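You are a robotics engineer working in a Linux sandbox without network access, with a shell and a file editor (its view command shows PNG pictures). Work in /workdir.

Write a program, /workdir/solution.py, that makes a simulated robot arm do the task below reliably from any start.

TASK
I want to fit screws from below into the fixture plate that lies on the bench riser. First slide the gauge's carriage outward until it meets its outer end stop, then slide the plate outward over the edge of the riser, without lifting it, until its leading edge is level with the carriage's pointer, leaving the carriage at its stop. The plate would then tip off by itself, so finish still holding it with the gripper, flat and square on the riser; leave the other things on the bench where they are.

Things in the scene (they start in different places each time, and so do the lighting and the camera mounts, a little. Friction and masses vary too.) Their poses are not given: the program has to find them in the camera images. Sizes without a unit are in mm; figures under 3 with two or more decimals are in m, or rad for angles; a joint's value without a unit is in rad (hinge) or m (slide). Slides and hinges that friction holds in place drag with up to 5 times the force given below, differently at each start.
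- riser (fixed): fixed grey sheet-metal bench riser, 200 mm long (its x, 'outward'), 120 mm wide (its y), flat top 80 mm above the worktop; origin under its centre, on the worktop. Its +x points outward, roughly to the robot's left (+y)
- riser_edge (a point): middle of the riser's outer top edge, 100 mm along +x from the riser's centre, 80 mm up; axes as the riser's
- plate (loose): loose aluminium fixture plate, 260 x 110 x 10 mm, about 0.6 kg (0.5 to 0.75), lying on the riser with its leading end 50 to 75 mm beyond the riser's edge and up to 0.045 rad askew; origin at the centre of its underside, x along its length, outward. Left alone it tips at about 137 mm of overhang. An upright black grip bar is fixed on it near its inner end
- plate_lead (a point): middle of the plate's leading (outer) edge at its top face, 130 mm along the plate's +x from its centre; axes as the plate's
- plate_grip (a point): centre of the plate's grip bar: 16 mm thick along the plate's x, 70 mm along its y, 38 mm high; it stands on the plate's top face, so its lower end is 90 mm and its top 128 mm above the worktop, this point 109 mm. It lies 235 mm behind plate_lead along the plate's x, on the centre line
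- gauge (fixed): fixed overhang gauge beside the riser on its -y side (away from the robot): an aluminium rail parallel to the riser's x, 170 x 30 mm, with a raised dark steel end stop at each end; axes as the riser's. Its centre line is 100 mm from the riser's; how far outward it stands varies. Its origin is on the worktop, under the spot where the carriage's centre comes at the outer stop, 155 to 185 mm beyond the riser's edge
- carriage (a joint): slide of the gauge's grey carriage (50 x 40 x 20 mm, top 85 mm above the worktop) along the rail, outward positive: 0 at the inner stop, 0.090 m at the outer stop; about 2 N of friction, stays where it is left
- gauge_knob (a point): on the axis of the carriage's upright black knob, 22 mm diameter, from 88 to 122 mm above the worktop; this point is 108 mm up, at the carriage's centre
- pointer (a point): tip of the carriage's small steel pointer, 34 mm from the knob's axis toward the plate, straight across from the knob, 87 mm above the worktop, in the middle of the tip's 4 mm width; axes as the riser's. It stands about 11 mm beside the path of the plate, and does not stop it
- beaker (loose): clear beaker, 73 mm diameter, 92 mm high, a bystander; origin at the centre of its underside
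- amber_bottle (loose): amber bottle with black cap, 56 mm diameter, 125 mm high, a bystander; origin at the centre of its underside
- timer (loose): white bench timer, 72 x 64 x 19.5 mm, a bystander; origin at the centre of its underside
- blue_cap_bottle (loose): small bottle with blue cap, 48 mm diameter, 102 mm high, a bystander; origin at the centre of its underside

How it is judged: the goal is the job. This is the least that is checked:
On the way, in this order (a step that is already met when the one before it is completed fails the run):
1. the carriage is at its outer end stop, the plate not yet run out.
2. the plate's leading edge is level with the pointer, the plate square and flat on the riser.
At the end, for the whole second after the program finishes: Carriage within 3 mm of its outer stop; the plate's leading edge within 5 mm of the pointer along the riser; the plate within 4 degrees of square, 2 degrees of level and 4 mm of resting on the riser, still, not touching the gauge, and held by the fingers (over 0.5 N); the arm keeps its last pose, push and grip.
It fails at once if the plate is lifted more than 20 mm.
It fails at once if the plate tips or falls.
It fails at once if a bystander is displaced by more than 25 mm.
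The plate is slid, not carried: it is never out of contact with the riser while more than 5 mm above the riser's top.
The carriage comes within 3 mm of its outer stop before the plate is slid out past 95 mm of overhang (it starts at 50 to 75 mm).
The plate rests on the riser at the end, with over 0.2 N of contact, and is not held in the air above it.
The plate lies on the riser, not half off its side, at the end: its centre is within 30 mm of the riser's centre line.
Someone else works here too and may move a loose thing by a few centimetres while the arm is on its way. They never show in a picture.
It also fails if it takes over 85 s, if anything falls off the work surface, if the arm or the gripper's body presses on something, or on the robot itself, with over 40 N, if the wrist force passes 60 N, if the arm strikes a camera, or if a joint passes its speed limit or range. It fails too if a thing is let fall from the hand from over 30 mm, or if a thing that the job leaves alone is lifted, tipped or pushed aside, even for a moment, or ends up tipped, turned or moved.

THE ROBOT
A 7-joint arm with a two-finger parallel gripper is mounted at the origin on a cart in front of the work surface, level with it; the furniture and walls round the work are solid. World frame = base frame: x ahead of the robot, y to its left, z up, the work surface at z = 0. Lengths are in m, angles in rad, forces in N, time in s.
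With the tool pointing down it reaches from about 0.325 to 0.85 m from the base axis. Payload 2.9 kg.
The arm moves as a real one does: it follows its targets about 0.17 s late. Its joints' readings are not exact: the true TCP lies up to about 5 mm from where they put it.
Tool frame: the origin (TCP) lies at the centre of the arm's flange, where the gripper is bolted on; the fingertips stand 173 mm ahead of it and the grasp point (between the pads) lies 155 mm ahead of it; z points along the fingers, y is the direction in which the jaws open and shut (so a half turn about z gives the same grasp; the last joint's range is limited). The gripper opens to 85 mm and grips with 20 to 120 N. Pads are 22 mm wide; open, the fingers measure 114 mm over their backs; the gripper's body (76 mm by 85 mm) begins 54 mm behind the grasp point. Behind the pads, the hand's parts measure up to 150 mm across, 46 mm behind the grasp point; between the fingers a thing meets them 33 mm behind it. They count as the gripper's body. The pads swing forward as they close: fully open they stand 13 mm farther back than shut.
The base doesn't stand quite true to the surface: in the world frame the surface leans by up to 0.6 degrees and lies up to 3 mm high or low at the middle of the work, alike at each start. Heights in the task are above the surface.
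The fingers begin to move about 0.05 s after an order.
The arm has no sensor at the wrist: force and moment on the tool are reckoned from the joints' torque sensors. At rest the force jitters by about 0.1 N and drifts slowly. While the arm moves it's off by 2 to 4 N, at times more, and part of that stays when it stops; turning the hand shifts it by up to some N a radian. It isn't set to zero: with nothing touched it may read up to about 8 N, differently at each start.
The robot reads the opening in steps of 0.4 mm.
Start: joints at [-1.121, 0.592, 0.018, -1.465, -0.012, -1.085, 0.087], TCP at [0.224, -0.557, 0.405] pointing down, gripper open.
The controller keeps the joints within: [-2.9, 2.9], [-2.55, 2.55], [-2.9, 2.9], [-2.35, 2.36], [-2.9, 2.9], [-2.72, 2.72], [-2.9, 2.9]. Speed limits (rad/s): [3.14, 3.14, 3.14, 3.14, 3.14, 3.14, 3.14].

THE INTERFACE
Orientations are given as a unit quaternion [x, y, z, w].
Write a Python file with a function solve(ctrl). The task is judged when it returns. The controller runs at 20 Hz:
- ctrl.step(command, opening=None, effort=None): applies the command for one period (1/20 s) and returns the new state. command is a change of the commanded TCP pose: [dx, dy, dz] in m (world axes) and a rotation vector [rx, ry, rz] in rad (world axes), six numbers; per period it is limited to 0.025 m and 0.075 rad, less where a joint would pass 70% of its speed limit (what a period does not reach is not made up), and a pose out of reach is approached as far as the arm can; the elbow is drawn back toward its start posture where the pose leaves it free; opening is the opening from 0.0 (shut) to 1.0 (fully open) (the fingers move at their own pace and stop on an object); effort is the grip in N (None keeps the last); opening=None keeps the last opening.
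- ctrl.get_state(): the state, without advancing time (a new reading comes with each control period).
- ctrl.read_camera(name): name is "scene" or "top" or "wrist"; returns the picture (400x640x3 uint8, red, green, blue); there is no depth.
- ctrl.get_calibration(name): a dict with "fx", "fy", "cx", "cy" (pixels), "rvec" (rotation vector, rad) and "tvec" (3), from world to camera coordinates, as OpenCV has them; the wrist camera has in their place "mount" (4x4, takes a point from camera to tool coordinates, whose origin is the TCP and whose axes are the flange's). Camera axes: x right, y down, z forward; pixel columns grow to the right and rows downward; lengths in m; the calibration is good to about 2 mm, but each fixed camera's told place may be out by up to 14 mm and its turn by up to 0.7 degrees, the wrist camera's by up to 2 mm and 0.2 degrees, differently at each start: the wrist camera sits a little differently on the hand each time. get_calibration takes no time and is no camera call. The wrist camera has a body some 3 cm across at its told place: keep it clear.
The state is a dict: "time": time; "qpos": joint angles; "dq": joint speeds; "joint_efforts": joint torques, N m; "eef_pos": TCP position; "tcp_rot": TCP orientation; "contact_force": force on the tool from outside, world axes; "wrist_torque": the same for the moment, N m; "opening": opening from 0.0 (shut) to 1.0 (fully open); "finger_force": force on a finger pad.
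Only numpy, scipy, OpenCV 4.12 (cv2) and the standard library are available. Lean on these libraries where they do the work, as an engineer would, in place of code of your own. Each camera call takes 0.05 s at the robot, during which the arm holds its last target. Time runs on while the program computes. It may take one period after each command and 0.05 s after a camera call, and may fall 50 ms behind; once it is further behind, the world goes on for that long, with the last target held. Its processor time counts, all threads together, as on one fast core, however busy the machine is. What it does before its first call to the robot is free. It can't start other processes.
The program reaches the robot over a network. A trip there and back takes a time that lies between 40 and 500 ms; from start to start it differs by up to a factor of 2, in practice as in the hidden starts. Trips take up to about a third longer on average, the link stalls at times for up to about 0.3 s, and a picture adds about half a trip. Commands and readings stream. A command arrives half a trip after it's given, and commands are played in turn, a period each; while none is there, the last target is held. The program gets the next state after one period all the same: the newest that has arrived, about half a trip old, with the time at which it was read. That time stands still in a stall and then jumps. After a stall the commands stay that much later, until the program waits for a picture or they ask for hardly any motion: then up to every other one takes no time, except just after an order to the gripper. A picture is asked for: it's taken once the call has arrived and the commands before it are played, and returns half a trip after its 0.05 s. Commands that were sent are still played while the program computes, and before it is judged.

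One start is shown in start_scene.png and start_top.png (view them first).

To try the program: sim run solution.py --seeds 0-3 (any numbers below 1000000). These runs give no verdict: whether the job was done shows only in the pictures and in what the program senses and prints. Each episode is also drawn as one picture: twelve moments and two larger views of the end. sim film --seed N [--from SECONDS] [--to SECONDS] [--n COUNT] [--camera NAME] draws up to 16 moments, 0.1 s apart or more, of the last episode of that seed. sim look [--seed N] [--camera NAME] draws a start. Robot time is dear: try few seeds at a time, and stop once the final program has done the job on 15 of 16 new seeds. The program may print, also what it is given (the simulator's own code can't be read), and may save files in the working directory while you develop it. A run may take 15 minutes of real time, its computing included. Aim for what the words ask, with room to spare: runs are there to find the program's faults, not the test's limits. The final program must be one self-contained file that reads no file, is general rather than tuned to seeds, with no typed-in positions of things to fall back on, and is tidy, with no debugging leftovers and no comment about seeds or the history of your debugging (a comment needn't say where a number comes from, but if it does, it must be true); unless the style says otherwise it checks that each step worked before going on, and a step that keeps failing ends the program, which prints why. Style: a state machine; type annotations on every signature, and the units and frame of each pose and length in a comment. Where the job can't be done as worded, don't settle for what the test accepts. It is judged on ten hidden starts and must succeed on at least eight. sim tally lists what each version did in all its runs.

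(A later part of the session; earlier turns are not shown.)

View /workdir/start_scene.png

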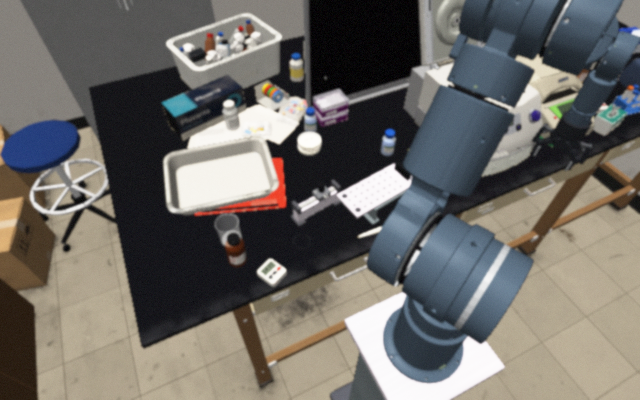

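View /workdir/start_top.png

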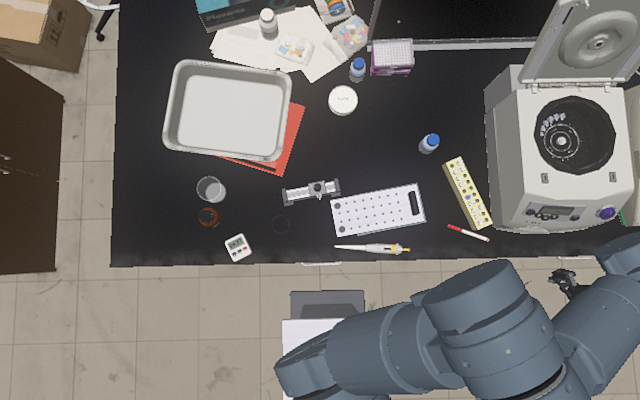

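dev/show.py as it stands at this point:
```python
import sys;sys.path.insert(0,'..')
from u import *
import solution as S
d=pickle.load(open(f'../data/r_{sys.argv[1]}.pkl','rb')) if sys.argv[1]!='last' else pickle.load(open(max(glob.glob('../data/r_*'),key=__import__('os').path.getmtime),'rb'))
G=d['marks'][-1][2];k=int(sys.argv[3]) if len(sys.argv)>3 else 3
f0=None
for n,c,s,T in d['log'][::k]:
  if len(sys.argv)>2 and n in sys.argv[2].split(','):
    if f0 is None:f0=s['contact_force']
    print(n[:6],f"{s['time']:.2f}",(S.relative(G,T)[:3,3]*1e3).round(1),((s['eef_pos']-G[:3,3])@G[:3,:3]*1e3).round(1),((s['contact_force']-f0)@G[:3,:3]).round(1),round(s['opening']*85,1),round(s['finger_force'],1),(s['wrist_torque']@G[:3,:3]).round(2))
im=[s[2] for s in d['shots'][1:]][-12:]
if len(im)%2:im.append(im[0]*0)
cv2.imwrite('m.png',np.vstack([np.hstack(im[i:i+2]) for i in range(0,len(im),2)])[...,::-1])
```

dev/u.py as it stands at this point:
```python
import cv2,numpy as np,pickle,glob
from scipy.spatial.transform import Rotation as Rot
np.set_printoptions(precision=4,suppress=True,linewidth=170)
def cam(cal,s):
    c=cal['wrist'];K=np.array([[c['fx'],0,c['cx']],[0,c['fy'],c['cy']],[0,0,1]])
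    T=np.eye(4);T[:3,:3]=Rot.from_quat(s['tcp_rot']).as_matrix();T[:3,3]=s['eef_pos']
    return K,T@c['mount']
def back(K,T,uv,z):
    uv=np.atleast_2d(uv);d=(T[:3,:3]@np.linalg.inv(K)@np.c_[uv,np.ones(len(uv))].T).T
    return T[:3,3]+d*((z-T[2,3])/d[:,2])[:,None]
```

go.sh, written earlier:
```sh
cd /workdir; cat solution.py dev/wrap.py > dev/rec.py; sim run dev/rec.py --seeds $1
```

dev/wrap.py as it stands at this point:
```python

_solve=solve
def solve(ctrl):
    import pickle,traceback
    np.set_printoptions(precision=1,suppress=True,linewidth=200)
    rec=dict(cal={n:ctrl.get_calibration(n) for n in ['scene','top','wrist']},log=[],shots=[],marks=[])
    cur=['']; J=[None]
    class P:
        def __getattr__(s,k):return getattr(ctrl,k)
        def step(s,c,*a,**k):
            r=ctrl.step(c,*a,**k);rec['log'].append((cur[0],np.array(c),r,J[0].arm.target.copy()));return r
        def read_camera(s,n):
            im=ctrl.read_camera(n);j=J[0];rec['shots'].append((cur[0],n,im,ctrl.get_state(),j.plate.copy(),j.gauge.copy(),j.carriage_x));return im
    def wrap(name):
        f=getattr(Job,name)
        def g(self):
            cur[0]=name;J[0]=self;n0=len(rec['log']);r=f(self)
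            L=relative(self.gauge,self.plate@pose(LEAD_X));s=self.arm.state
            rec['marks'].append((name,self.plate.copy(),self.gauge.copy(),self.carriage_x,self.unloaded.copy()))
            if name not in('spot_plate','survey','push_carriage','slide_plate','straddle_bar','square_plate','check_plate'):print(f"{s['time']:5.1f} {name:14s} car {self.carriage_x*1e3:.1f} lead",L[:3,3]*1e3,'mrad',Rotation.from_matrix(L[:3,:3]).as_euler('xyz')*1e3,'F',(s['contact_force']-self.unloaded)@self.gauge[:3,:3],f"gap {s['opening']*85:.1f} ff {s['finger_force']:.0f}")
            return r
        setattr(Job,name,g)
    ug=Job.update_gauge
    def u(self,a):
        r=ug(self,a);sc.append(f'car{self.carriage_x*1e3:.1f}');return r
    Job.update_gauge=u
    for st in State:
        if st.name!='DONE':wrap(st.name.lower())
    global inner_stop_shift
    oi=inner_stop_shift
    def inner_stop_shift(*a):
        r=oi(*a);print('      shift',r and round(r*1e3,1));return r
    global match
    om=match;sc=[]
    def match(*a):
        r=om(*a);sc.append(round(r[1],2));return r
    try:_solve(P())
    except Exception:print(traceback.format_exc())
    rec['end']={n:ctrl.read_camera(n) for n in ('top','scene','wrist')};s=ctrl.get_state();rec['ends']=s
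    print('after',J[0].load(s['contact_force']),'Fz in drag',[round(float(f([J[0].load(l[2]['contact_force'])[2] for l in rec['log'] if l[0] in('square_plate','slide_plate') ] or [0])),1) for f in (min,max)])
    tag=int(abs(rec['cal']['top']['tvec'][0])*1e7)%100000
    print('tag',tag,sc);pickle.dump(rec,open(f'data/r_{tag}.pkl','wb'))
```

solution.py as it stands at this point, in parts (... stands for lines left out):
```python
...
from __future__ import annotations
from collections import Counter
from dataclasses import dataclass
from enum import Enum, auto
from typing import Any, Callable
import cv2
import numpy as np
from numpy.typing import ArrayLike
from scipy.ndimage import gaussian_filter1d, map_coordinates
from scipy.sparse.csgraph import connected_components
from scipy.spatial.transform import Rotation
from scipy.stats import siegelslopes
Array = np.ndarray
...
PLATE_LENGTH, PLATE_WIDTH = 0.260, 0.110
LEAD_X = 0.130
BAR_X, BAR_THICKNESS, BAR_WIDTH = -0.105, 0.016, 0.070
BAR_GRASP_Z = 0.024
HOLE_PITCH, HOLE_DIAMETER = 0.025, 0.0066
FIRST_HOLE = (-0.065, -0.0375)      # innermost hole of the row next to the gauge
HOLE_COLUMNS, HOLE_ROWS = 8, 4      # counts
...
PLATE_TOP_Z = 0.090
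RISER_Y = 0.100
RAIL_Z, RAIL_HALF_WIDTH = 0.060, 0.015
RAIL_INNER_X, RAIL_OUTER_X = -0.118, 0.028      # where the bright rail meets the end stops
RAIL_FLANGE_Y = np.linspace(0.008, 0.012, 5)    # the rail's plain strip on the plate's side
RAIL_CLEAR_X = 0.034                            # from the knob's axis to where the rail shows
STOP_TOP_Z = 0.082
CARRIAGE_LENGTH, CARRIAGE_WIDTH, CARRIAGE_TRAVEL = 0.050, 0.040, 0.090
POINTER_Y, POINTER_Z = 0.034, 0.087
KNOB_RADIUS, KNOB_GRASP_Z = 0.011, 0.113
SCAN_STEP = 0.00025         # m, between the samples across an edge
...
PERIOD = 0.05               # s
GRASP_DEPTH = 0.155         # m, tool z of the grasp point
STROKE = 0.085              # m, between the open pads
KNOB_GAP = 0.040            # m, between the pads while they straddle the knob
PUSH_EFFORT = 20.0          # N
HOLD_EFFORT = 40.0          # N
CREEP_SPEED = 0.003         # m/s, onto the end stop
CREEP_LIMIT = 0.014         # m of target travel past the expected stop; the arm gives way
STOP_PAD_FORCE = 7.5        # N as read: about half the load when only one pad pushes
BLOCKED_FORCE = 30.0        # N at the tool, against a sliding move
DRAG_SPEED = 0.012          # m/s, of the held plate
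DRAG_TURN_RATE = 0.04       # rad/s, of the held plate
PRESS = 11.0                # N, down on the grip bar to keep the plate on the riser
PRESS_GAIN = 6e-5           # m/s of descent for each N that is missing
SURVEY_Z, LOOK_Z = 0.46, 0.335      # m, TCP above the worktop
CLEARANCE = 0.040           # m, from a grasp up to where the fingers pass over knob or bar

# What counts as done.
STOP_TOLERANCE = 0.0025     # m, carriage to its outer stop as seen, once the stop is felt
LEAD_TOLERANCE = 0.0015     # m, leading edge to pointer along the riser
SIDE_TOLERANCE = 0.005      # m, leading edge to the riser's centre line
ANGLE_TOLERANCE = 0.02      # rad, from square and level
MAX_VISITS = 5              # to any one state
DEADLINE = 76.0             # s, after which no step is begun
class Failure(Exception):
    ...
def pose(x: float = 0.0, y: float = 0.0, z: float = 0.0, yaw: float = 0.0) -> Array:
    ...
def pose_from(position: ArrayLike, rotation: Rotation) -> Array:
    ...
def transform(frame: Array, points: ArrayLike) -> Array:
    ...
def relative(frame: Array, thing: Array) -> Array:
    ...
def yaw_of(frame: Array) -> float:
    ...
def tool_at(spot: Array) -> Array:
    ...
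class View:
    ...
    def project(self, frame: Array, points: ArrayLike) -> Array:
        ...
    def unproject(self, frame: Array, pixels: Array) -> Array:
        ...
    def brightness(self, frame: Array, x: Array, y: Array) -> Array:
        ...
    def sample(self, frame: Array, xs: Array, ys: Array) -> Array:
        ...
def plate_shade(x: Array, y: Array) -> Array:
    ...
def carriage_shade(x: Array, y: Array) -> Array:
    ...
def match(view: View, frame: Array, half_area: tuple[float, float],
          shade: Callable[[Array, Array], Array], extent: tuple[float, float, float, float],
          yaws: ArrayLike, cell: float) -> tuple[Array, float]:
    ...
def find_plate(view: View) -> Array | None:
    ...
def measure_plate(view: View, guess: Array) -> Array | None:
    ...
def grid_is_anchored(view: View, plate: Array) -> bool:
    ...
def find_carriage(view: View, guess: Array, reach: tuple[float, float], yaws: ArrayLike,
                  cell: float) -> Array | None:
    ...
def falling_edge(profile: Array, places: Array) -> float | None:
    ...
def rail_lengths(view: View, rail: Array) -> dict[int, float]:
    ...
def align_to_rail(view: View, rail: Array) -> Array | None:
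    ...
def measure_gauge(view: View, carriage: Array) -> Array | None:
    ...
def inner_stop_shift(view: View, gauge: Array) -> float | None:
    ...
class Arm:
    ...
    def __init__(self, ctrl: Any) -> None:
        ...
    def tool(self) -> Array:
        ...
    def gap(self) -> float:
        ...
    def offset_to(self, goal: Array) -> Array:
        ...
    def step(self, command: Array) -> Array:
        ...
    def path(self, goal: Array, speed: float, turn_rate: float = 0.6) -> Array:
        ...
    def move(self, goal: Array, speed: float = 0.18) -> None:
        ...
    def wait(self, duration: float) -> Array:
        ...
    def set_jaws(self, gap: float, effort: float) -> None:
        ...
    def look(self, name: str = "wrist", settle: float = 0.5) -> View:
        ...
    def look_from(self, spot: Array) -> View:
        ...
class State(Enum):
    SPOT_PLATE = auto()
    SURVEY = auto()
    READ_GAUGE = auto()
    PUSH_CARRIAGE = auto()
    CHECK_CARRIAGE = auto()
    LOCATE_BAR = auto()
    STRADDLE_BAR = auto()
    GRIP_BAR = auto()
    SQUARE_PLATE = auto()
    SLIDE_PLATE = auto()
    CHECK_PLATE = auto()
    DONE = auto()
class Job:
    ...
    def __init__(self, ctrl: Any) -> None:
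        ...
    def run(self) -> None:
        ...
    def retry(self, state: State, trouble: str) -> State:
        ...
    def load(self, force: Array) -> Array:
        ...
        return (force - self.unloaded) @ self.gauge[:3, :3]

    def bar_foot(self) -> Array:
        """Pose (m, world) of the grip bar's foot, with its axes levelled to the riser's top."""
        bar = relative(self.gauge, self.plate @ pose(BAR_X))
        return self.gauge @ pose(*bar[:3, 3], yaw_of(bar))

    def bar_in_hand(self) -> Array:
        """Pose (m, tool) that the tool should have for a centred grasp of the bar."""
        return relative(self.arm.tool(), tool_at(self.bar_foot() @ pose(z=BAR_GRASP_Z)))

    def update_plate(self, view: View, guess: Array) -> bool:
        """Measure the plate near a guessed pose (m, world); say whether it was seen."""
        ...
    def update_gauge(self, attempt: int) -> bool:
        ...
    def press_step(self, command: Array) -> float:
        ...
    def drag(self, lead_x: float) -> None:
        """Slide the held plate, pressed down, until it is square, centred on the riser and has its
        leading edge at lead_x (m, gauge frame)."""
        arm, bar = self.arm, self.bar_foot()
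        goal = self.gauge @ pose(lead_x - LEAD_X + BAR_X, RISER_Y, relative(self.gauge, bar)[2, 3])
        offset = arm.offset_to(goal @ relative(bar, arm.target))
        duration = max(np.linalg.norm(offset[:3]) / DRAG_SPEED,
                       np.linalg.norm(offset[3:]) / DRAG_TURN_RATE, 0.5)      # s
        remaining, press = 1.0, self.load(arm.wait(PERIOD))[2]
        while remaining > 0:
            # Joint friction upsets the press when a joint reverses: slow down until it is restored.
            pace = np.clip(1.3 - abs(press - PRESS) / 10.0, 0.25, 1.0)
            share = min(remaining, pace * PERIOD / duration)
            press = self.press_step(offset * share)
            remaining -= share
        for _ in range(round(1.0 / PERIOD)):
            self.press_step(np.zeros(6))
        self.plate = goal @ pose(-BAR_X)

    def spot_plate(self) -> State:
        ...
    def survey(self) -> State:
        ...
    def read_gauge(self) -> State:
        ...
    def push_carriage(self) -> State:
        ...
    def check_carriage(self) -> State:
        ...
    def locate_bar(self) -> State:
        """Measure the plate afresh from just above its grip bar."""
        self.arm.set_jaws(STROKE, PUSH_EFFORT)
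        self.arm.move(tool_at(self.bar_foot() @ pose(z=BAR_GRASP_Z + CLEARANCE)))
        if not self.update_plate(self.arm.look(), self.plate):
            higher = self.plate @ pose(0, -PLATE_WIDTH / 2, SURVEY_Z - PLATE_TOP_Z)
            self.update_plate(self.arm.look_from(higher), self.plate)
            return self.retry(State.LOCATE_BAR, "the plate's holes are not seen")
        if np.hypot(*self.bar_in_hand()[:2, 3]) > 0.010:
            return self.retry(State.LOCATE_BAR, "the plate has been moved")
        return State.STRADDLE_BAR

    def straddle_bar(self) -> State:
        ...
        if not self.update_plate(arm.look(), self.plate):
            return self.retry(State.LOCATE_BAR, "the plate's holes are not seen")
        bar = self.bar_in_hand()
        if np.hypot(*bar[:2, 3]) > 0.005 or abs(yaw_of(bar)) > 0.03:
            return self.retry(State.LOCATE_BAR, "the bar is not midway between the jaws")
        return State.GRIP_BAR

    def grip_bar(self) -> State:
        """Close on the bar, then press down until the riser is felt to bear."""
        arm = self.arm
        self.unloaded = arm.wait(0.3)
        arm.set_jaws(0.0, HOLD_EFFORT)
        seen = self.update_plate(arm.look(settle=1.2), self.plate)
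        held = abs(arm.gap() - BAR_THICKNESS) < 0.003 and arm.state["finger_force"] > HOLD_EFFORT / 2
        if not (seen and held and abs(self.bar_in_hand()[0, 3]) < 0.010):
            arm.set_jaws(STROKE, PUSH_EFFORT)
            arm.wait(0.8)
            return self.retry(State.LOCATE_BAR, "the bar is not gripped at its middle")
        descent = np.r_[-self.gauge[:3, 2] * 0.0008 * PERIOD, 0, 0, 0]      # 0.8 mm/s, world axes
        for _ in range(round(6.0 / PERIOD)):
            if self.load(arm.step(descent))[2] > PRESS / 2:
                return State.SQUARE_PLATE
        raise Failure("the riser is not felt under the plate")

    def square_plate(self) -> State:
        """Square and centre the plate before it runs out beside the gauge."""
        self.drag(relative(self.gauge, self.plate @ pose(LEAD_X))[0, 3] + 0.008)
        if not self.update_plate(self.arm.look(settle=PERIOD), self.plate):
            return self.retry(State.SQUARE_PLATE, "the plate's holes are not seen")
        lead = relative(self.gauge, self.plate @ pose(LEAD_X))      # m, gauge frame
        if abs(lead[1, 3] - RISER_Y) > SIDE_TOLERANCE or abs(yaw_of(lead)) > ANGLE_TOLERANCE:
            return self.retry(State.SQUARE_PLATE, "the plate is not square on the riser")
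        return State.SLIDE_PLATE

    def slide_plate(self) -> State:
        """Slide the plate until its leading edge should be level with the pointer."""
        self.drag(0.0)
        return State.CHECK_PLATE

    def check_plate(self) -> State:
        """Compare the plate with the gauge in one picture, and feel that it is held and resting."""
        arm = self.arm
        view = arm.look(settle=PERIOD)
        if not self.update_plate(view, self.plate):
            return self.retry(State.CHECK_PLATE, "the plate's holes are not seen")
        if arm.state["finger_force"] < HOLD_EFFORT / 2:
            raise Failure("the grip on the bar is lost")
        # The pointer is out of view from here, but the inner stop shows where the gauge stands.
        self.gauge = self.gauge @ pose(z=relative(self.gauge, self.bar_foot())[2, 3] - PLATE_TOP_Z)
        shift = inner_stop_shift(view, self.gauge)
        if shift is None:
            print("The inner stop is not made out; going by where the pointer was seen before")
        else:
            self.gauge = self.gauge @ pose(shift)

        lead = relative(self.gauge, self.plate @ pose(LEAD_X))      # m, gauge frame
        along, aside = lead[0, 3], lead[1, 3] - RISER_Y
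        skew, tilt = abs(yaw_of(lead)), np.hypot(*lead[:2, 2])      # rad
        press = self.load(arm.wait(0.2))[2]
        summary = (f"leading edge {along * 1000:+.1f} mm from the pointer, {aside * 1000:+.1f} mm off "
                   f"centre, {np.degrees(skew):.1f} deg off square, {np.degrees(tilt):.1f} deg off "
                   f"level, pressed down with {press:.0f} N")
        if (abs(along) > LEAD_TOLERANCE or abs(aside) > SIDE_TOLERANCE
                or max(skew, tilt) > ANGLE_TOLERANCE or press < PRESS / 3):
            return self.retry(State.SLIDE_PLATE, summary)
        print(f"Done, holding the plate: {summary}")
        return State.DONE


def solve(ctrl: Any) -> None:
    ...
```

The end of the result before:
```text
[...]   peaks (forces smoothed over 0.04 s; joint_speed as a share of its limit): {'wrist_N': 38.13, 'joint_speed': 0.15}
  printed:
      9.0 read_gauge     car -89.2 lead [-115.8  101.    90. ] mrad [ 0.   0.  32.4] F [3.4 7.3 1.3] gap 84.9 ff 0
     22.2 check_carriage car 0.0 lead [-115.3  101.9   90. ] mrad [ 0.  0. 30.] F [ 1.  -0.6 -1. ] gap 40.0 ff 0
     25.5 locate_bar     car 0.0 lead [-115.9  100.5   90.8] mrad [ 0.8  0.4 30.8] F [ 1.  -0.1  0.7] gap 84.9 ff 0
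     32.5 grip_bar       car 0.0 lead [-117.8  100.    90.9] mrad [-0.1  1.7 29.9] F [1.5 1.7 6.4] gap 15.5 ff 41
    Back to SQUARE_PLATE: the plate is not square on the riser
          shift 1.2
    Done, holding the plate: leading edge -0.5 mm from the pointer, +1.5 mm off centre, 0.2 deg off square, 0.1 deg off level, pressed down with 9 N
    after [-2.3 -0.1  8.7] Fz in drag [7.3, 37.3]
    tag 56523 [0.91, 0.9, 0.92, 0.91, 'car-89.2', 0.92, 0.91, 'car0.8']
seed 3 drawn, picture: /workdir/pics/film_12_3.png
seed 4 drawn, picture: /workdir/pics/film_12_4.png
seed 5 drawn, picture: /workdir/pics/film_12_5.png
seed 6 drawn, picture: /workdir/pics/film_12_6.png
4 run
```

```bash
cd /workdir/dev; python3 show.py 56523 grip_bar,square_plate,slide_plate 6 | cut -c1-95; python3 show.py 6120 grip_bar,square_plate,slide_plate 6 | cut -c1-95 | head -45
cat > end.py <<'E'
import sys;sys.path.insert(0,'..')
from u import *
import solution as S
rows=[]
for t in sys.argv[1:]:
  d=pickle.load(open(f'../data/r_{t}.pkl','rb'));G=d['marks'][-1][2];r=[]
  for n in('top','scene'):
    c=d['cal'][n];K=np.array([[c['fx'],0,c['cx']],[0,c['fy'],c['cy']],[0,0,1]]);M=S.pose_from(c['tvec'],Rot.from_rotvec(c['rvec']))@G;e=.0005
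    H=K@np.c_[-M[:3,0]*e,M[:3,1]*e,(M@[.075,-.04,.089,1])[:3]]
    im=cv2.warpPerspective(d['end'][n],H,(300,400),flags=cv2.WARP_INVERSE_MAP|cv2.INTER_CUBIC);im[::4,10::20]=(0,255,0);r.append(im)
  rows.append(np.hstack(r))
if len(rows)%2:rows.append(rows[0]*0)
cv2.imwrite('m.png',np.vstack([np.hstack(rows[i:i+2]) for i in range(0,len(rows),2)])[...,::-1])
E
python3 end.py 6120 61319 7699 56523
```

View /workdir/dev/m.png

View /workdir/pics/film_12_6.png

```text
grip_b 28.54 [-352.    93.3  268.7] [-352.2   94.3  268.9] [0. 0. 0.] 84.9 0.0 [ 1.27 -0.06 -1.
grip_b 28.81 [-352.    93.3  268.7] [-352.6   94.6  268.5] [-0.6 -0.5  0. ] 84.9 0.0 [ 1.21  0.
grip_b 29.13 [-352.    93.3  268.7] [-352.5   94.6  268.4] [-1.6 -0.1 -0.5] 69.4 0.0 [ 1.22  0.
grip_b 29.38 [-352.    93.3  268.7] [-352.5   94.7  268.4] [-0.6 -0.1 -0.6] 33.2 0.0 [ 1.23 -0.
grip_b 29.72 [-352.    93.3  268.7] [-352.2   94.5  268.7] [-0.2 -1.6 -0. ] 15.5 40.1 [ 0.89 -0
grip_b 30.69 [-352.    93.3  268.6] [-352.2   94.4  268.7] [ 0.3 -0.4 -4.6] 15.5 39.3 [ 1.22 -0
grip_b 30.98 [-352.    93.3  268.3] [-351.9   94.1  268.8] [ 1.1 -0.5 -4.3] 15.5 39.2 [ 1.39  0
grip_b 31.29 [-352.    93.3  268.1] [-351.9   94.   268.9] [ 1.1  0.1 -4.7] 15.5 39.2 [ 1.47  0
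grip_b 31.61 [-352.    93.3  267.9] [-351.9   93.9  268.9] [ 1.3  0.6 -5.1] 15.5 39.1 [ 1.48 -0
grip_b 31.91 [-352.    93.3  267.6] [-352.6   94.1  268.9] [ 0.5  1.6 -5.1] 15.5 39.4 [ 1.46 -0
grip_b 32.17 [-352.    93.3  267.4] [-352.6   94.   268.7] [2.3 1.7 3.8] 15.5 40.6 [ 1.5  -0.51
grip_b 32.52 [-352.    93.3  267.1] [-352.7   94.1  268.6] [1.9 1.7 6.5] 15.5 40.9 [ 1.58 -0.31
square 32.81 [-350.4   94.7  267.2] [-352.7   94.   268.6] [ 3.2  3.6 17.4] 15.5 42.5 [ 1.91 -0
square 33.12 [-348.6   96.3  267.3] [-352.7   94.   268.6] [ 4.1  2.6 15.9] 15.5 42.3 [ 1.73 -0
square 33.42 [-346.3   98.3  267.3] [-351.9   93.9  268.6] [-1.2  2.8  9.5] 15.5 41.3 [ 2.04  0
square 33.69 [-344.1  100.3  267.3] [-350.4   93.5  268.7] [-1.6  2.4  8.5] 15.5 41.1 [ 2.23  0
square 33.99 [-344.1  100.3  267.3] [-349.1   94.6  268.6] [-3.4 -1.  23.3] 15.5 42.9 [ 1.82  0
square 34.28 [-344.1  100.3  267.6] [-348.2   95.5  268.6] [-4.9 -4.5 30.5] 15.5 44.1 [ 1.07  0
square 34.58 [-344.1  100.3  267.9] [-348.2   95.5  268.6] [-4.5 -4.4 31.4] 15.5 44.2 [ 1.08  0
square 35.53 [-343.8  100.6  268.2] [-348.2   95.5  268.6] [-4.7 -4.1 31.1] 15.5 44.2 [ 1.08  0
square 35.83 [-343.1  101.2  268.5] [-348.2   95.5  268.6] [-4.9 -4.  31.2] 15.5 44.2 [ 1.09  0
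square 36.12 [-342.5  101.8  268.9] [-348.2   95.6  268.6] [-4.4 -5.3 32.8] 15.5 44.4 [ 0.95  0
square 36.40 [-341.8  102.4  269.3] [-347.5   96.   268.6] [-6.4 -5.1 35. ] 15.5 45.1 [ 0.68  0
square 36.73 [-341.2  103.1  269.7] [-346.2   97.1  268.6] [-4.  -5.9 27.7] 15.5 44.0 [ 0.34  0
square 37.02 [-340.5  103.7  270. ] [-345.5   97.6  268.6] [-4.5 -4.7 26.3] 15.5 43.9 [ 0.49  0
square 37.33 [-339.9  104.3  270.3] [-344.4   98.3  268.6] [-4.  -4.3 22. ] 15.5 43.5 [ 0.32  0
square 37.62 [-339.1  105.   270.5] [-343.6   99.2  268.6] [-2.8 -3.4 20. ] 15.5 43.1 [ 0.52  0
square 37.94 [-337.8  106.2  270.6] [-342.9  100.   268.6] [-3.5 -3.2 18. ] 15.5 42.8 [ 0.55  0
square 38.23 [-336.1  107.9  270.7] [-342.2  100.7  268.6] [-3.8 -3.3 15.7] 15.5 42.6 [ 0.45  0
square 38.53 [-336.   107.9  270.8] [-341.   101.8  268.6] [-2.1 -2.3 15.9] 15.5 42.4 [ 0.75  0
square 38.77 [-336.   107.9  270.9] [-339.7  103.   268.6] [-3.2 -3.7 15.6] 15.5 42.3 [ 0.62  0
square 39.10 [-336.   107.9  270.9] [-338.5  104.   268.6] [-2.  -2.  14.3] 15.5 42.1 [ 0.86  0
slide_ 40.04 [-335.4  107.9  271. ] [-338.5  104.1  268.6] [-2.4 -1.3 13.5] 15.5 42.0 [ 1.    0
slide_ 40.34 [-331.8  107.9  271. ] [-338.5  104.1  268.6] [-2.3 -1.2 13.4] 15.5 42.0 [ 1.01  0
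slide_ 40.58 [-328.2  107.8  271.1] [-337.9  104.1  268.6] [-2.4  0.3 14.1] 15.5 42.0 [ 1.25  0
slide_ 40.89 [-324.9  107.7  271.1] [-334.2  104.6  268.6] [-1.4 -0.5 10.5] 15.5 41.8 [ 0.77  0
slide_ 41.23 [-321.3  107.7  271.1] [-330.3  104.4  268.6] [-3.9 -1.3 11. ] 15.5 41.8 [ 0.79  0
slide_ 41.53 [-317.7  107.6  271.1] [-327.1  104.5  268.6] [-3.9  0.7 11.6] 15.5 41.9 [ 1.11  0
slide_ 41.85 [-314.2  107.6  271.2] [-323.3  104.5  268.6] [-2.9 -0.7 12. ] 15.5 41.8 [ 0.98  0
slide_ 42.12 [-310.6  107.5  271.2] [-320.   104.4  268.6] [-2.   0.8 11.6] 15.5 41.8 [ 1.12  0
slide_ 42.43 [-307.   107.4  271.2] [-316.2  104.3  268.6] [-2.9 -0.4 11.3] 15.5 41.8 [ 1.02  0
slide_ 42.74 [-303.4  107.4  271.2] [-312.5  104.2  268.6] [-3.  -1.9 10.7] 15.5 41.7 [ 0.7   0
slide_ 43.06 [-299.8  107.3  271.2] [-308.6  104.2  268.6] [-3.7 -1.6 12.4] 15.5 41.7 [ 0.94  0
slide_ 43.36 [-296.2  107.3  271.2] [-305.   104.1  268.6] [-3.9 -2.5 12.7] 15.5 41.7 [ 0.84  0
slide_ 43.59 [-292.6  107.2  271.2] [-302.2  104.   268.6] [-3.6 -1.9 11.3] 15.5 41.7 [ 0.79  0
slide_ 43.93 [-289.   107.1  271.2] [-298.   104.   268.6] [-1.9 -0.9 11.2] 15.5 41.6 [ 0.96  0
slide_ 44.26 [-285.4  107.1  271.2] [-294.9  103.9  268.6] [-2.8 -1.2  9.8] 15.5 41.6 [ 0.77  0
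slide_ 44.55 [-281.8  107.   271.2] [-291.3  103.9  268.6] [-2.5 -1.  10.2] 15.5 41.6 [ 0.9   0
slide_ 44.83 [-278.2  107.   271.2] [-287.9  103.8  268.6] [-2.9 -0.3 10.9] 15.5 41.6 [ 1.07  0
slide_ 45.16 [-274.6  106.9  271.2] [-284.   103.7  268.6] [-2.  -1.7 12. ] 15.5 41.6 [ 0.95  0
slide_ 45.44 [-271.   106.8  271.2] [-280.5  103.6  268.6] [-2.5 -2.3 11.2] 15.5 41.6 [ 0.82  0
slide_ 45.75 [-267.4  106.8  271.2] [-276.8  103.6  268.6] [-2.  -1.4 10.9] 15.5 41.6 [ 0.9   0
slide_ 46.05 [-263.8  106.7  271.2] [-273.2  103.5  268.6] [-2.3 -1.  10.7] 15.5 41.5 [ 0.96  0
slide_ 46.33 [-260.2  106.7  271.2] [-269.8  103.5  268.5] [-2.7  0.1 10.4] 15.5 41.5 [ 1.11  0
slide_ 46.61 [-256.6  106.6  271.2] [-266.4  103.4  268.5] [-2.5 -0.3 10. ] 15.5 41.5 [ 0.99  0
slide_ 46.96 [-253.   106.5  271.1] [-262.1  103.3  268.5] [-3.8  0.2  9. ] 15.5 41.5 [ 0.93  0
slide_ 47.24 [-249.4  106.5  271.1] [-258.7  103.2  268.5] [-4.3 -0.5  9. ] 15.5 41.5 [ 0.85  0
slide_ 47.54 [-245.8  106.4  271. ] [-255.1  103.2  268.5] [-3.2 -0.6 10. ] 15.5 41.5 [ 0.92  0
slide_ 47.83 [-242.2  106.4  271. ] [-251.6  103.1  268.5] [-3.2 -1.3 11.4] 15.5 41.6 [ 0.94  0
slide_ 47.93 [-238.6  106.3  271. ] [-250.4  103.1  268.5] [-4.9 -1.3 12.4] 15.5 41.6 [ 1.07  1
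slide_ 48.44 [-235.   106.2  271.1] [-244.4  102.9  268.5] [-1.3 -0.1 12.3] 15.5 41.6 [ 1.21  0
slide_ 48.74 [-231.8  106.2  271.1] [-241.4  102.9  268.5] [-1.2  1.4 11.7] 15.5 41.6 [ 1.34  0
slide_ 49.06 [-231.8  106.2  271.1] [-237.5  102.8  268.5] [-1.4 -1.1  9.3] 15.5 41.6 [ 0.76  0
slide_ 49.36 [-231.8  106.2  271.1] [-234.   102.7  268.5] [-1.2 -0.4  8.4] 15.5 41.5 [ 0.78  0
slide_ 49.65 [-231.8  106.2  271. ] [-233.4  102.7  268.5] [-2.3 -0.1  8.3] 15.5 41.5 [ 0.81  0
grip_b 25.23 [-324.1   95.5  268.9] [-324.4   96.2  269.4] [0. 0. 0.] 84.9 0.0 [ 0.02 -0.09  0.
grip_b 25.54 [-324.1   95.5  268.9] [-324.4   96.3  269. ] [ 0.   0.2 -0.3] 84.9 0.0 [ 0.06 -0.
grip_b 25.83 [-324.1   95.5  268.9] [-324.3   96.4  268.4] [-0.7 -0.1 -0.1] 75.1 0.0 [ 0.01 -0.
grip_b 26.14 [-324.1   95.5  268.9] [-324.2   96.4  268.4] [-0.6 -0.1 -0.7] 29.4 0.0 [ 0.03 -0.
grip_b 26.43 [-324.1   95.5  268.9] [-324.8   96.9  268.4] [-0.9 -0.8 -2. ] 15.5 39.5 [-0.09  0
grip_b 27.18 [-324.1   95.5  268.8] [-324.1   96.9  268.5] [-1.7 -1.2 -3.9] 15.5 39.3 [-0.06  0
grip_b 27.45 [-324.1   95.5  268.6] [-324.1   96.9  268.5] [-1.6 -0.9 -3.8] 15.5 39.3 [-0.04  0
grip_b 27.77 [-324.1   95.5  268.4] [-324.1   96.9  268.5] [-1.8 -1.1 -4.1] 15.5 39.3 [-0.04  0
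grip_b 28.08 [-324.1   95.5  268.1] [-324.1   96.9  268.5] [-1.9 -1.  -3.9] 15.5 39.3 [-0.04  0
grip_b 28.38 [-324.1   95.5  267.9] [-324.1   96.9  268.5] [-1.9 -1.  -3.8] 15.5 39.3 [-0.04  0
grip_b 28.68 [-324.1   95.5  267.6] [-324.9   96.6  269. ] [-1.3 -1.6 -5.4] 15.5 39.2 [0.02 0.3
grip_b 28.97 [-324.1   95.5  267.4] [-324.4   95.8  269. ] [-1.4 -1.8 -5.4] 15.5 39.3 [0.11 0.2
grip_b 29.25 [-324.1   95.5  267.2] [-324.5   95.8  269. ] [-0.6 -1.6 -5.3] 15.5 39.2 [0.11 0.1
grip_b 29.57 [-324.1   95.5  266.9] [-324.3   95.9  268.4] [ 1.8 -2.5 17.3] 15.5 42.7 [-0.26 -0
square 29.88 [-322.3   96.4  266.9] [-324.3   95.7  268.4] [ 1.7 -1.7  9.8] 15.5 41.3 [ 0.15 -0
square 30.18 [-319.1   98.   266.8] [-324.5   95.6  268.4] [ 1.9  0.5 12.5] 15.5 41.7 [ 0.6  -0
square 30.46 [-316.2   99.5  266.8] [-323.2   94.4  268.4] [-3.4  0.2  5.7] 15.5 40.8 [0.76 0.0
square 30.75 [-316.2   99.5  266.8] [-321.5   94.9  268.4] [-6.  -1.3 22.1] 15.5 43.1 [ 0.35  0
square 31.08 [-316.2   99.5  267. ] [-320.9   95.1  268.3] [-7.  -1.6 27. ] 15.5 43.7 [ 0.17  0
square 31.37 [-316.2   99.5  267.3] [-320.9   95.1  268.3] [-7.2 -1.7 26.2] 15.5 43.6 [ 0.12  0
square 32.17 [-315.9   99.7  267.5] [-320.8   95.2  268.3] [-6.8 -1.7 25.7] 15.5 43.6 [ 0.13  0
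square 32.48 [-315.3  100.3  267.8] [-320.8   95.2  268.3] [-6.9 -1.7 25.8] 15.5 43.6 [ 0.14  0
square 32.75 [-314.6  100.9  268. ] [-320.6   95.3  268.3] [-6.9 -1.6 29.7] 15.5 44.0 [ 0.14  0
square 33.08 [-313.9  101.5  268.4] [-319.7   95.7  268.3] [-5.7 -4.3 34. ] 15.5 44.5 [-0.47  0
square 33.37 [-313.3  102.1  268.8] [-318.6   96.7  268.3] [-5.8 -3.6 29.5] 15.5 44.1 [-0.34  0
square 33.67 [-312.6  102.7  269.1] [-317.6   97.4  268.3] [-5.3 -3.1 25.2] 15.5 43.7 [-0.33  0
square 33.94 [-311.9  103.3  269.4] [-316.7   98.2  268.3] [-4.5 -3.6 22.6] 15.5 43.4 [-0.41  0
square 34.25 [-311.3  103.9  269.6] [-316.1   98.8  268.3] [-4.2 -3.3 20.5] 15.5 43.1 [-0.28  0
square 34.58 [-310.3  104.8  269.7] [-315.2   99.5  268.3] [-3.8 -3.7 18. ] 15.5 42.8 [-0.31  0
square 34.84 [-308.7  106.3  269.8] [-314.3  100.2  268.3] [-3.7 -4.4 17.4] 15.5 42.6 [-0.38  0
square 35.17 [-308.1  106.8  269.9] [-312.8  101.6  268.3] [-4.2 -3.3 15.6] 15.5 42.5 [-0.31  0
square 35.48 [-308.1  106.8  270. ] [-311.4  102.8  268.3] [-4.3 -2.3 16. ] 15.5 42.2 [-0.31  0
square 35.76 [-308.1  106.8  270.1] [-311.4  102.8  268.3] [-4.6 -2.6 15.4] 15.5 42.2 [-0.36  0
slide_ 36.56 [-308.1  106.8  270.2] [-311.3  102.9  268.3] [-4.3 -2.7 14.7] 15.5 42.1 [-0.35  0
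slide_ 36.87 [-304.7  106.7  270.2] [-311.3  102.9  268.3] [-4.3 -2.4 14.5] 15.5 42.1 [-0.34  0
slide_ 37.17 [-301.4  106.7  270.3] [-309.4  103.2  268.3] [-4.9 -3.4 16. ] 15.5 42.2 [-0.39  0
slide_ 37.47 [-298.4  106.7  270.4] [-305.8  103.5  268.3] [-5.2 -1.6 14.7] 15.5 41.9 [-0.12  0
slide_ 37.76 [-295.   106.6  270.4] [-303.   103.4  268.3] [-5.3 -0.5 12.3] 15.5 41.8 [-0.01  0
slide_ 38.04 [-291.5  106.6  270.5] [-299.8  103.4  268.3] [-4.4  1.2 12.1] 15.5 41.7 [ 0.07  0
slide_ 38.37 [-287.9  106.5  270.5] [-295.9  103.3  268.3] [-6.5 -0.6 10.9] 15.5 41.6 [-0.03  0
slide_ 38.67 [-284.3  106.5  270.5] [-292.3  103.3  268.3] [-6.1 -1.  12. ] 15.5 41.6 [-0.12  0
slide_ 38.93 [-280.7  106.4  270.5] [-289.1  103.2  268.3] [-5.2  0.5 10.5] 15.5 41.5 [ 0.03  0
slide_ 39.25 [-277.1  106.4  270.5] [-285.3  103.1  268.3] [-4.4 -0.6 12. ] 15.5 41.5 [-0.08  0
slide_ 39.54 [-273.5  106.3  270.5] [-281.7  103.1  268.3] [-3.5 -0.6 11.9] 15.5 41.5 [-0.09  0
slide_ 39.83 [-269.9  106.3  270.5] [-278.3  103.   268.3] [-4.5  0.1 12.2] 15.5 41.4 [-0.08  0
```

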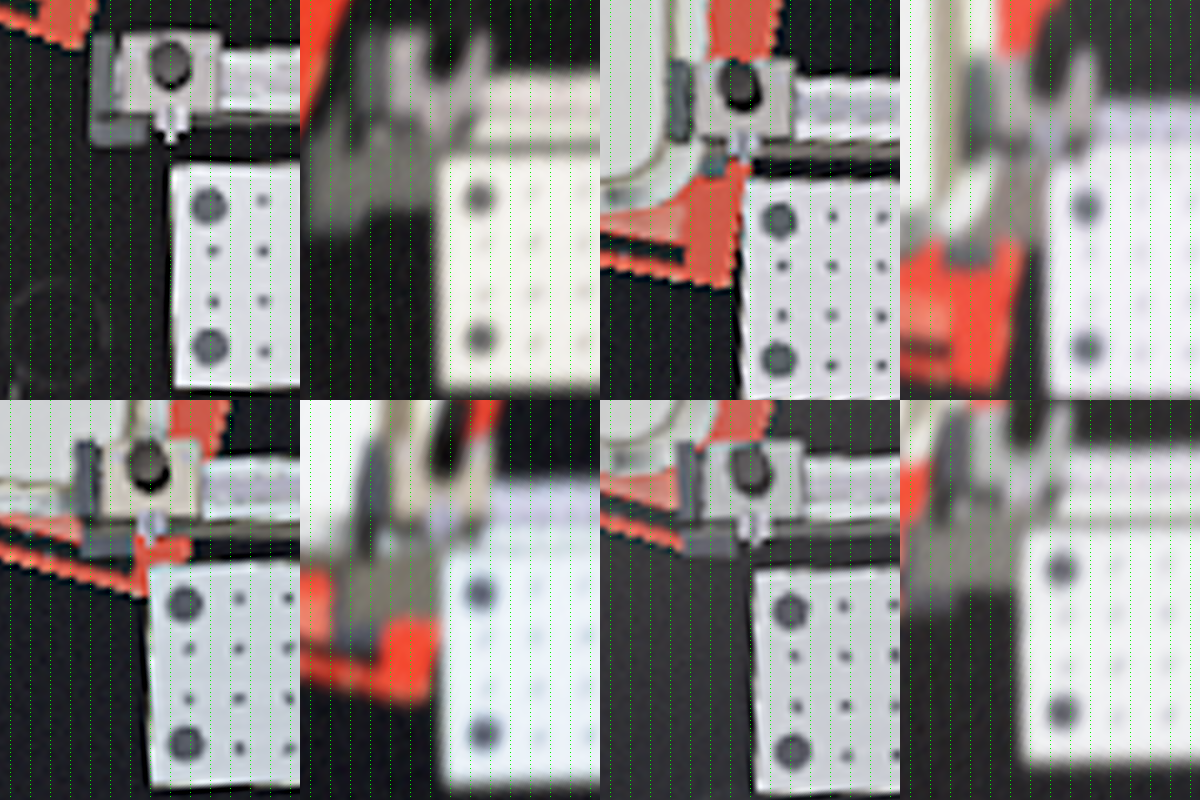

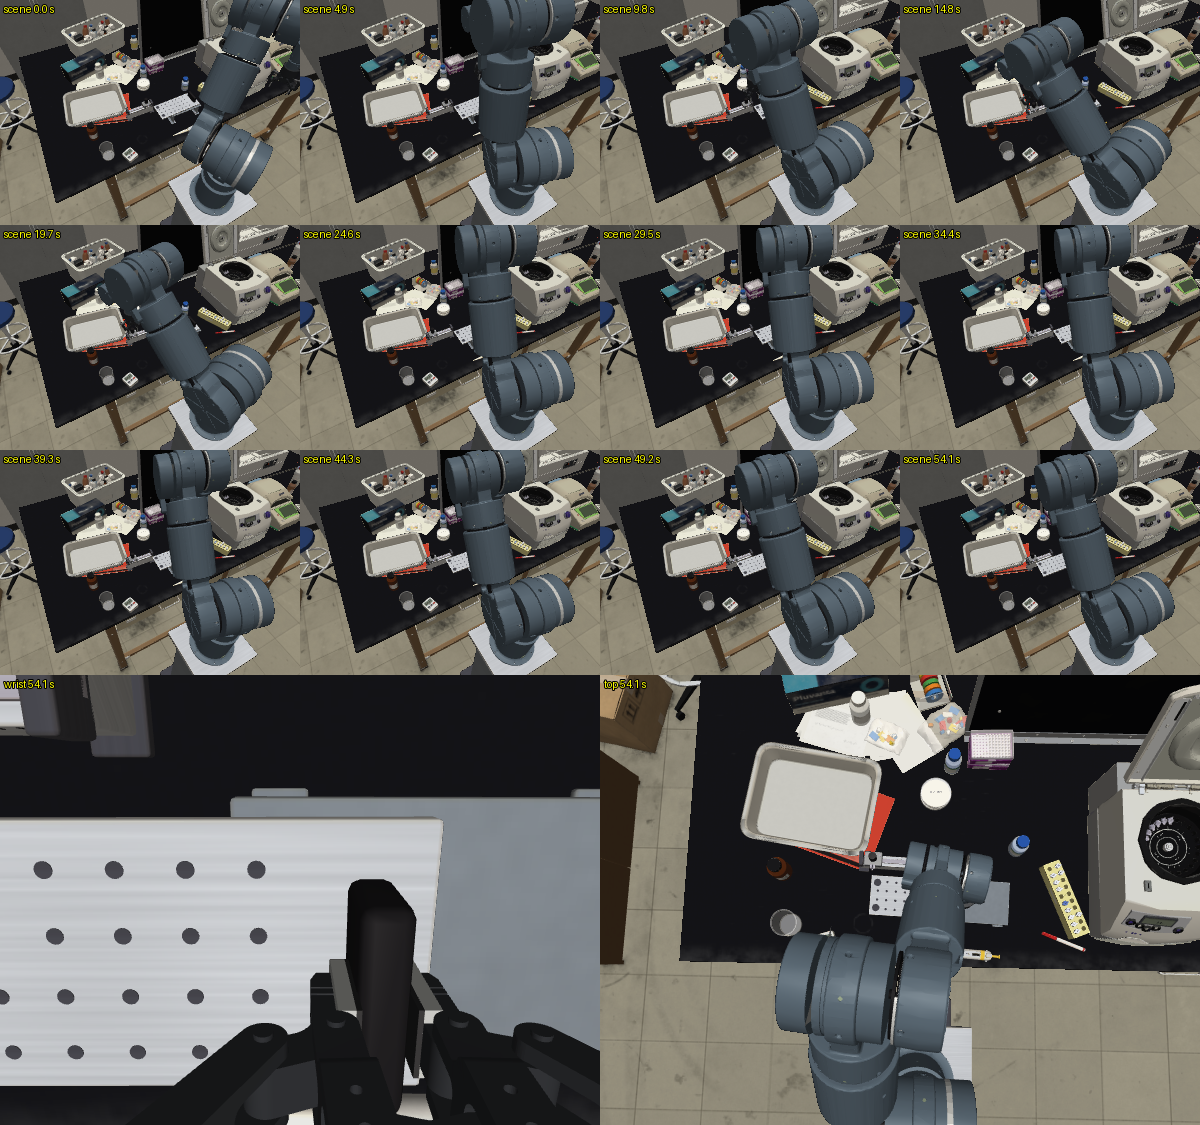

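```bash
cd /workdir; python3 - <<'E'
s=open('solution.py').read()
def between(a,b,new):
    global s
    i=s.index(a);j=s.index(b,i);s=s[:i]+new+s[j:]
def rep(a,b):
    global s
    assert a in s,a
    s=s.replace(a,b)
between("        duration = max(np.linalg.norm(offset[:3]) / DRAG_SPEED","            share = min",'''        along, aside, _ = abs(offset[:3] @ self.gauge[:3, :3])      # m, gauge axes
        duration = max(along / DRAG_SPEED, aside / DRAG_SIDE_SPEED,
                       np.linalg.norm(offset[3:]) / DRAG_TURN_RATE, 0.5)      # s
        remaining, pace, press = 1.0, 0.0, PRESS
        while remaining > 0:
            # Joint friction upsets the press when a joint reverses: start gently, and slow down
            # until the press is restored.
            pace = np.clip(min(pace + 0.6 * PERIOD, 1.3 - abs(press - PRESS) / 10.0), 0.25, 1.0)
''')
rep("DRAG_SPEED = 0.012          # m/s, of the held plate\n","DRAG_SPEED = 0.012          # m/s, of the held plate along the riser\nDRAG_SIDE_SPEED = 0.004     # m/s, of the held plate across the riser\n")
rep("PRESS_GAIN = 6e-5","PRESS_GAIN = 8e-5")
between("    def grip_bar","    def slide_plate",'''    def grip_bar(self) -> State:
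        """Close on the bar while easing down, until the riser is felt to bear the press."""
        arm = self.arm
        self.unloaded = arm.wait(0.3)
        arm.set_jaws(0.0, HOLD_EFFORT)
        seated = False
        for _ in range(round(6.0 / PERIOD)):
            seated = self.press_step(np.zeros(6)) > PRESS / 2 and self.holding()
            if seated:
                break
        seen = self.update_plate(arm.look(settle=0.2), self.plate)
        if seated and seen and abs(self.bar_in_hand()[0, 3]) < 0.010:
            return State.SQUARE_PLATE
        arm.set_jaws(STROKE, PUSH_EFFORT)
        arm.wait(0.8)
        return self.retry(State.LOCATE_BAR, "the bar is not held at its middle and pressed down")

    def square_plate(self) -> State:
        """If the plate lies far askew or aside, straighten it before it runs out beside the gauge."""
        lead = self.leading_edge()
        if abs(lead[1, 3] - RISER_Y) < 0.010 and abs(yaw_of(lead)) < 0.06:
            return State.SLIDE_PLATE
        self.drag(lead[0, 3] + 0.008)
        self.update_plate(self.arm.look(settle=PERIOD), self.plate)
        return self.retry(State.SQUARE_PLATE, "the plate lay askew or aside")

''')
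rep('''        if arm.state["finger_force"] < HOLD_EFFORT / 2:''','''        if not self.holding():''')
rep("        lead = relative(self.gauge, self.plate @ pose(LEAD_X))      # m, gauge frame\n","        lead = self.leading_edge()\n")
rep("along, aside = lead[0, 3], lead[1, 3] - RISER_Y\n","along, aside = lead[0, 3], lead[1, 3] - RISER_Y             # m, gauge axes\n")
rep("    def bar_in_hand",'''    def leading_edge(self) -> Array:
        """Pose (m, gauge frame) of the middle of the plate's leading edge."""
        return relative(self.gauge, self.plate @ pose(LEAD_X))

    def holding(self) -> bool:
        """Whether the pads are clamped on something as thick as the bar."""
        return (abs(self.arm.gap() - BAR_THICKNESS) < 0.003
                and self.arm.state["finger_force"] > HOLD_EFFORT / 2)

    def bar_in_hand''')
rep("bar_in_hand","grasp_offset")
open('solution.py','w').write(s)
w=open('dev/wrap.py').read()
w=w.replace("in('square_plate','slide_plate') ]","in('grip_bar','square_plate','slide_plate','check_plate') ]").replace("'straddle_bar',","'straddle_bar','check_carriage','grip_bar',")
open('dev/wrap.py','w').write(w)
E
bash dev/go.sh 6-10
```

```text
seed 6: ran (52.0 s, 0.23 s of it while the program computed)
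  peaks (forces smoothed over 0.04 s; joint_speed as a share of its limit): {'wrist_N': 37.89, 'joint_speed': 0.15}
  printed:
      9.0 read_gauge     car -89.2 lead [-115.8  101.    90. ] mrad [ 0.   0.  32.4] F [3.4 7.3 1.3] gap 84.9 ff 0
     25.5 locate_bar     car 0.0 lead [-115.9  100.5   90.8] mrad [ 0.8  0.4 30.8] F [ 1.  -0.1  0.7] gap 84.9 ff 0
          shift 1.3
    Back to SLIDE_PLATE: leading edge -2.9 mm from the pointer, -2.3 mm off centre, 0.1 deg off square, 0.1 deg off level, pressed down with 9 N
          shift -0.0
    Done, holding the plate: leading edge +0.4 mm from the pointer, -0.9 mm off centre, 0.0 deg off square, 0.1 deg off level, pressed down with 9 N
    after [-3.3 -3.   8.8] Fz in drag [-3.6, 38.0]
    tag 56523 [0.91, 0.9, 0.92, 0.91, 'car-89.2', 0.92, 0.91, 'car0.8']
seed 7: ran (57.7 s, 0.22 s of it while the program computed)
  peaks (forces smoothed over 0.04 s; joint_speed as a share of its limit): {'wrist_N': 20.51, 'joint_speed': 0.15}
  printed:
      8.6 read_gauge     car -78.3 lead [-92.6  96.7  90. ] mrad [  0.    0.  -19.2] F [-3.9  1.4 -0.1] gap 84.9 ff 0
     24.4 locate_bar     car 0.0 lead [-93.1  96.5  90.1] mrad [  1.1   1.2 -21.7] F [-1.1  1.9 -2.2] gap 84.9 ff 0
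          shift 1.1
    Back to SLIDE_PLATE: leading edge -3.3 mm from the pointer, -5.2 mm off centre, 0.0 deg off square, 0.1 deg off level, pressed down with 15 N
          shift -0.1
    Back to SLIDE_PLATE: leading edge +1.7 mm from the pointer, +0.4 mm off centre, 0.1 deg off square, 0.1 deg off level, pressed down with 8 N
          shift -0.0
    Back to SLIDE_PLATE: leading edge +1.7 mm from the pointer, +0.4 mm off centre, 0.1 deg off square, 0.1 deg off level, pressed down with 8 N
          shift -0.0
    Back to SLIDE_PLATE: leading edge +1.7 mm from the pointer, +1.5 mm off centre, 0.1 deg off square, 0.1 deg off level, pressed down with 10 N
          shift 0.1
    Done, holding the plate: leading edge +1.3 mm from the pointer, +2.4 mm off centre, 0.3 deg off square, 0.1 deg off level, pressed down with 14 N
    after [ 4.2  0.1 13.9] Fz in drag [-0.6, 20.1]
    tag 98123 [0.92, 0.89, 0.91, 0.9, 'car-78.3', 0.91, 0.89, 'car0.7']
seed 8: ran (48.9 s, 0.22 s of it while the program computed)
  peaks (forces smoothed over 0.04 s; joint_speed as a share of its limit): {'wrist_N': 34.31, 'joint_speed': 0.15}
  printed:
      8.7 read_gauge     car -82.2 lead [-127.8   97.5   90. ] mrad [  0.    0.  -20.6] F [-0.5 -8.3  3. ] gap 84.9 ff 0
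     22.9 locate_bar     car 0.0 lead [-126.4   94.5   90.4] mrad [  0.3   0.2 -21.4] F [ 0.   0.2 -1.9] gap 84.9 ff 0
          shift 1.6
    Back to SLIDE_PLATE: leading edge -3.9 mm from the pointer, -3.3 mm off centre, 0.1 deg off square, 0.1 deg off level, pressed down with 12 N
          shift -0.1
    Done, holding the plate: leading edge +0.7 mm from the pointer, -1.1 mm off centre, 0.1 deg off square, 0.2 deg off level, pressed down with 10 N
    after [-3.1 -0.7  9.8] Fz in drag [-3.4, 31.3]
    tag 83589 [0.92, 0.87, 0.92, 0.9, 'car-82.2', 0.91, 0.9, 'car0.9']
seed 9: ran (48.08 s, 0.22 s of it while the program computed)
  peaks (forces smoothed over 0.04 s; joint_speed as a share of its limit): {'wrist_N': 44.14, 'joint_speed': 0.14}
  printed:
      8.2 read_gauge     car -89.3 lead [-124.4   92.5   90. ] mrad [  0.    0.  -37.8] F [ 3.4  4.7 -2.7] gap 84.9 ff 0
     22.8 locate_bar     car 0.0 lead [-124.1   92.4   90.5] mrad [  0.2   0.9 -38.8] F [-0.2 -0.4 -0.3] gap 84.9 ff 0
          shift 1.7
    Back to SLIDE_PLATE: leading edge -5.3 mm from the pointer, +0.9 mm off centre, 0.0 deg off square, 0.1 deg off level, pressed down with 8 N
          shift -0.1
    Done, holding the plate: leading edge -0.1 mm from the pointer, +0.2 mm off centre, 0.0 deg off square, 0.1 deg off level, pressed down with 12 N
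    after [-3.7  1.2 11.5] Fz in drag [-1.8, 42.1]
    tag 63996 [0.92, 0.87, 0.91, 0.89, 'car-89.3', 0.91, 0.9, 'car0.8']
seed 10: ran (48.75 s, 0.23 s of it while the program computed)
  peaks (forces smoothed over 0.04 s; joint_speed as a share of its limit): {'wrist_N': 29.2, 'joint_speed': 0.13}
  printed:
      8.6 read_gauge     car -64.0 lead [-107.7   99.9   90. ] mrad [  0.    0.  -17.3] F [ 3.3 -0.9  4.9] gap 84.9 ff 0
     23.2 locate_bar     car 0.0 lead [-108.3   99.5   90.9] mrad [ -1.3   0.2 -15.4] F [ 1.2  0.5 -2.8] gap 84.9 ff 0
          shift 1.3
    Back to SLIDE_PLATE: leading edge -2.8 mm from the pointer, -2.3 mm off centre, 0.2 deg off square, 0.1 deg off level, pressed down with 10 N
          shift -0.0
    Done, holding the plate: leading edge +0.5 mm from the pointer, -0.8 mm off centre, 0.0 deg off square, 0.1 deg off level, pressed down with 9 N
    after [-3.5 -2.9  9.3] Fz in drag [-2.1, 30.0]
    tag 88504 [0.93, 0.88, 0.93, 0.92, 'car-64.0', 0.93, 0.92, 'car0.8']
seed 6 drawn, picture: /workdir/pics/film_17_6.png
seed 7 drawn, picture: /workdir/pics/film_17_7.png
seed 8 drawn, picture: /workdir/pics/film_17_8.png
seed 9 drawn, picture: /workdir/pics/film_17_9.png
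seed 10 drawn, picture: /workdir/pics/film_17_10.png
5 run
```

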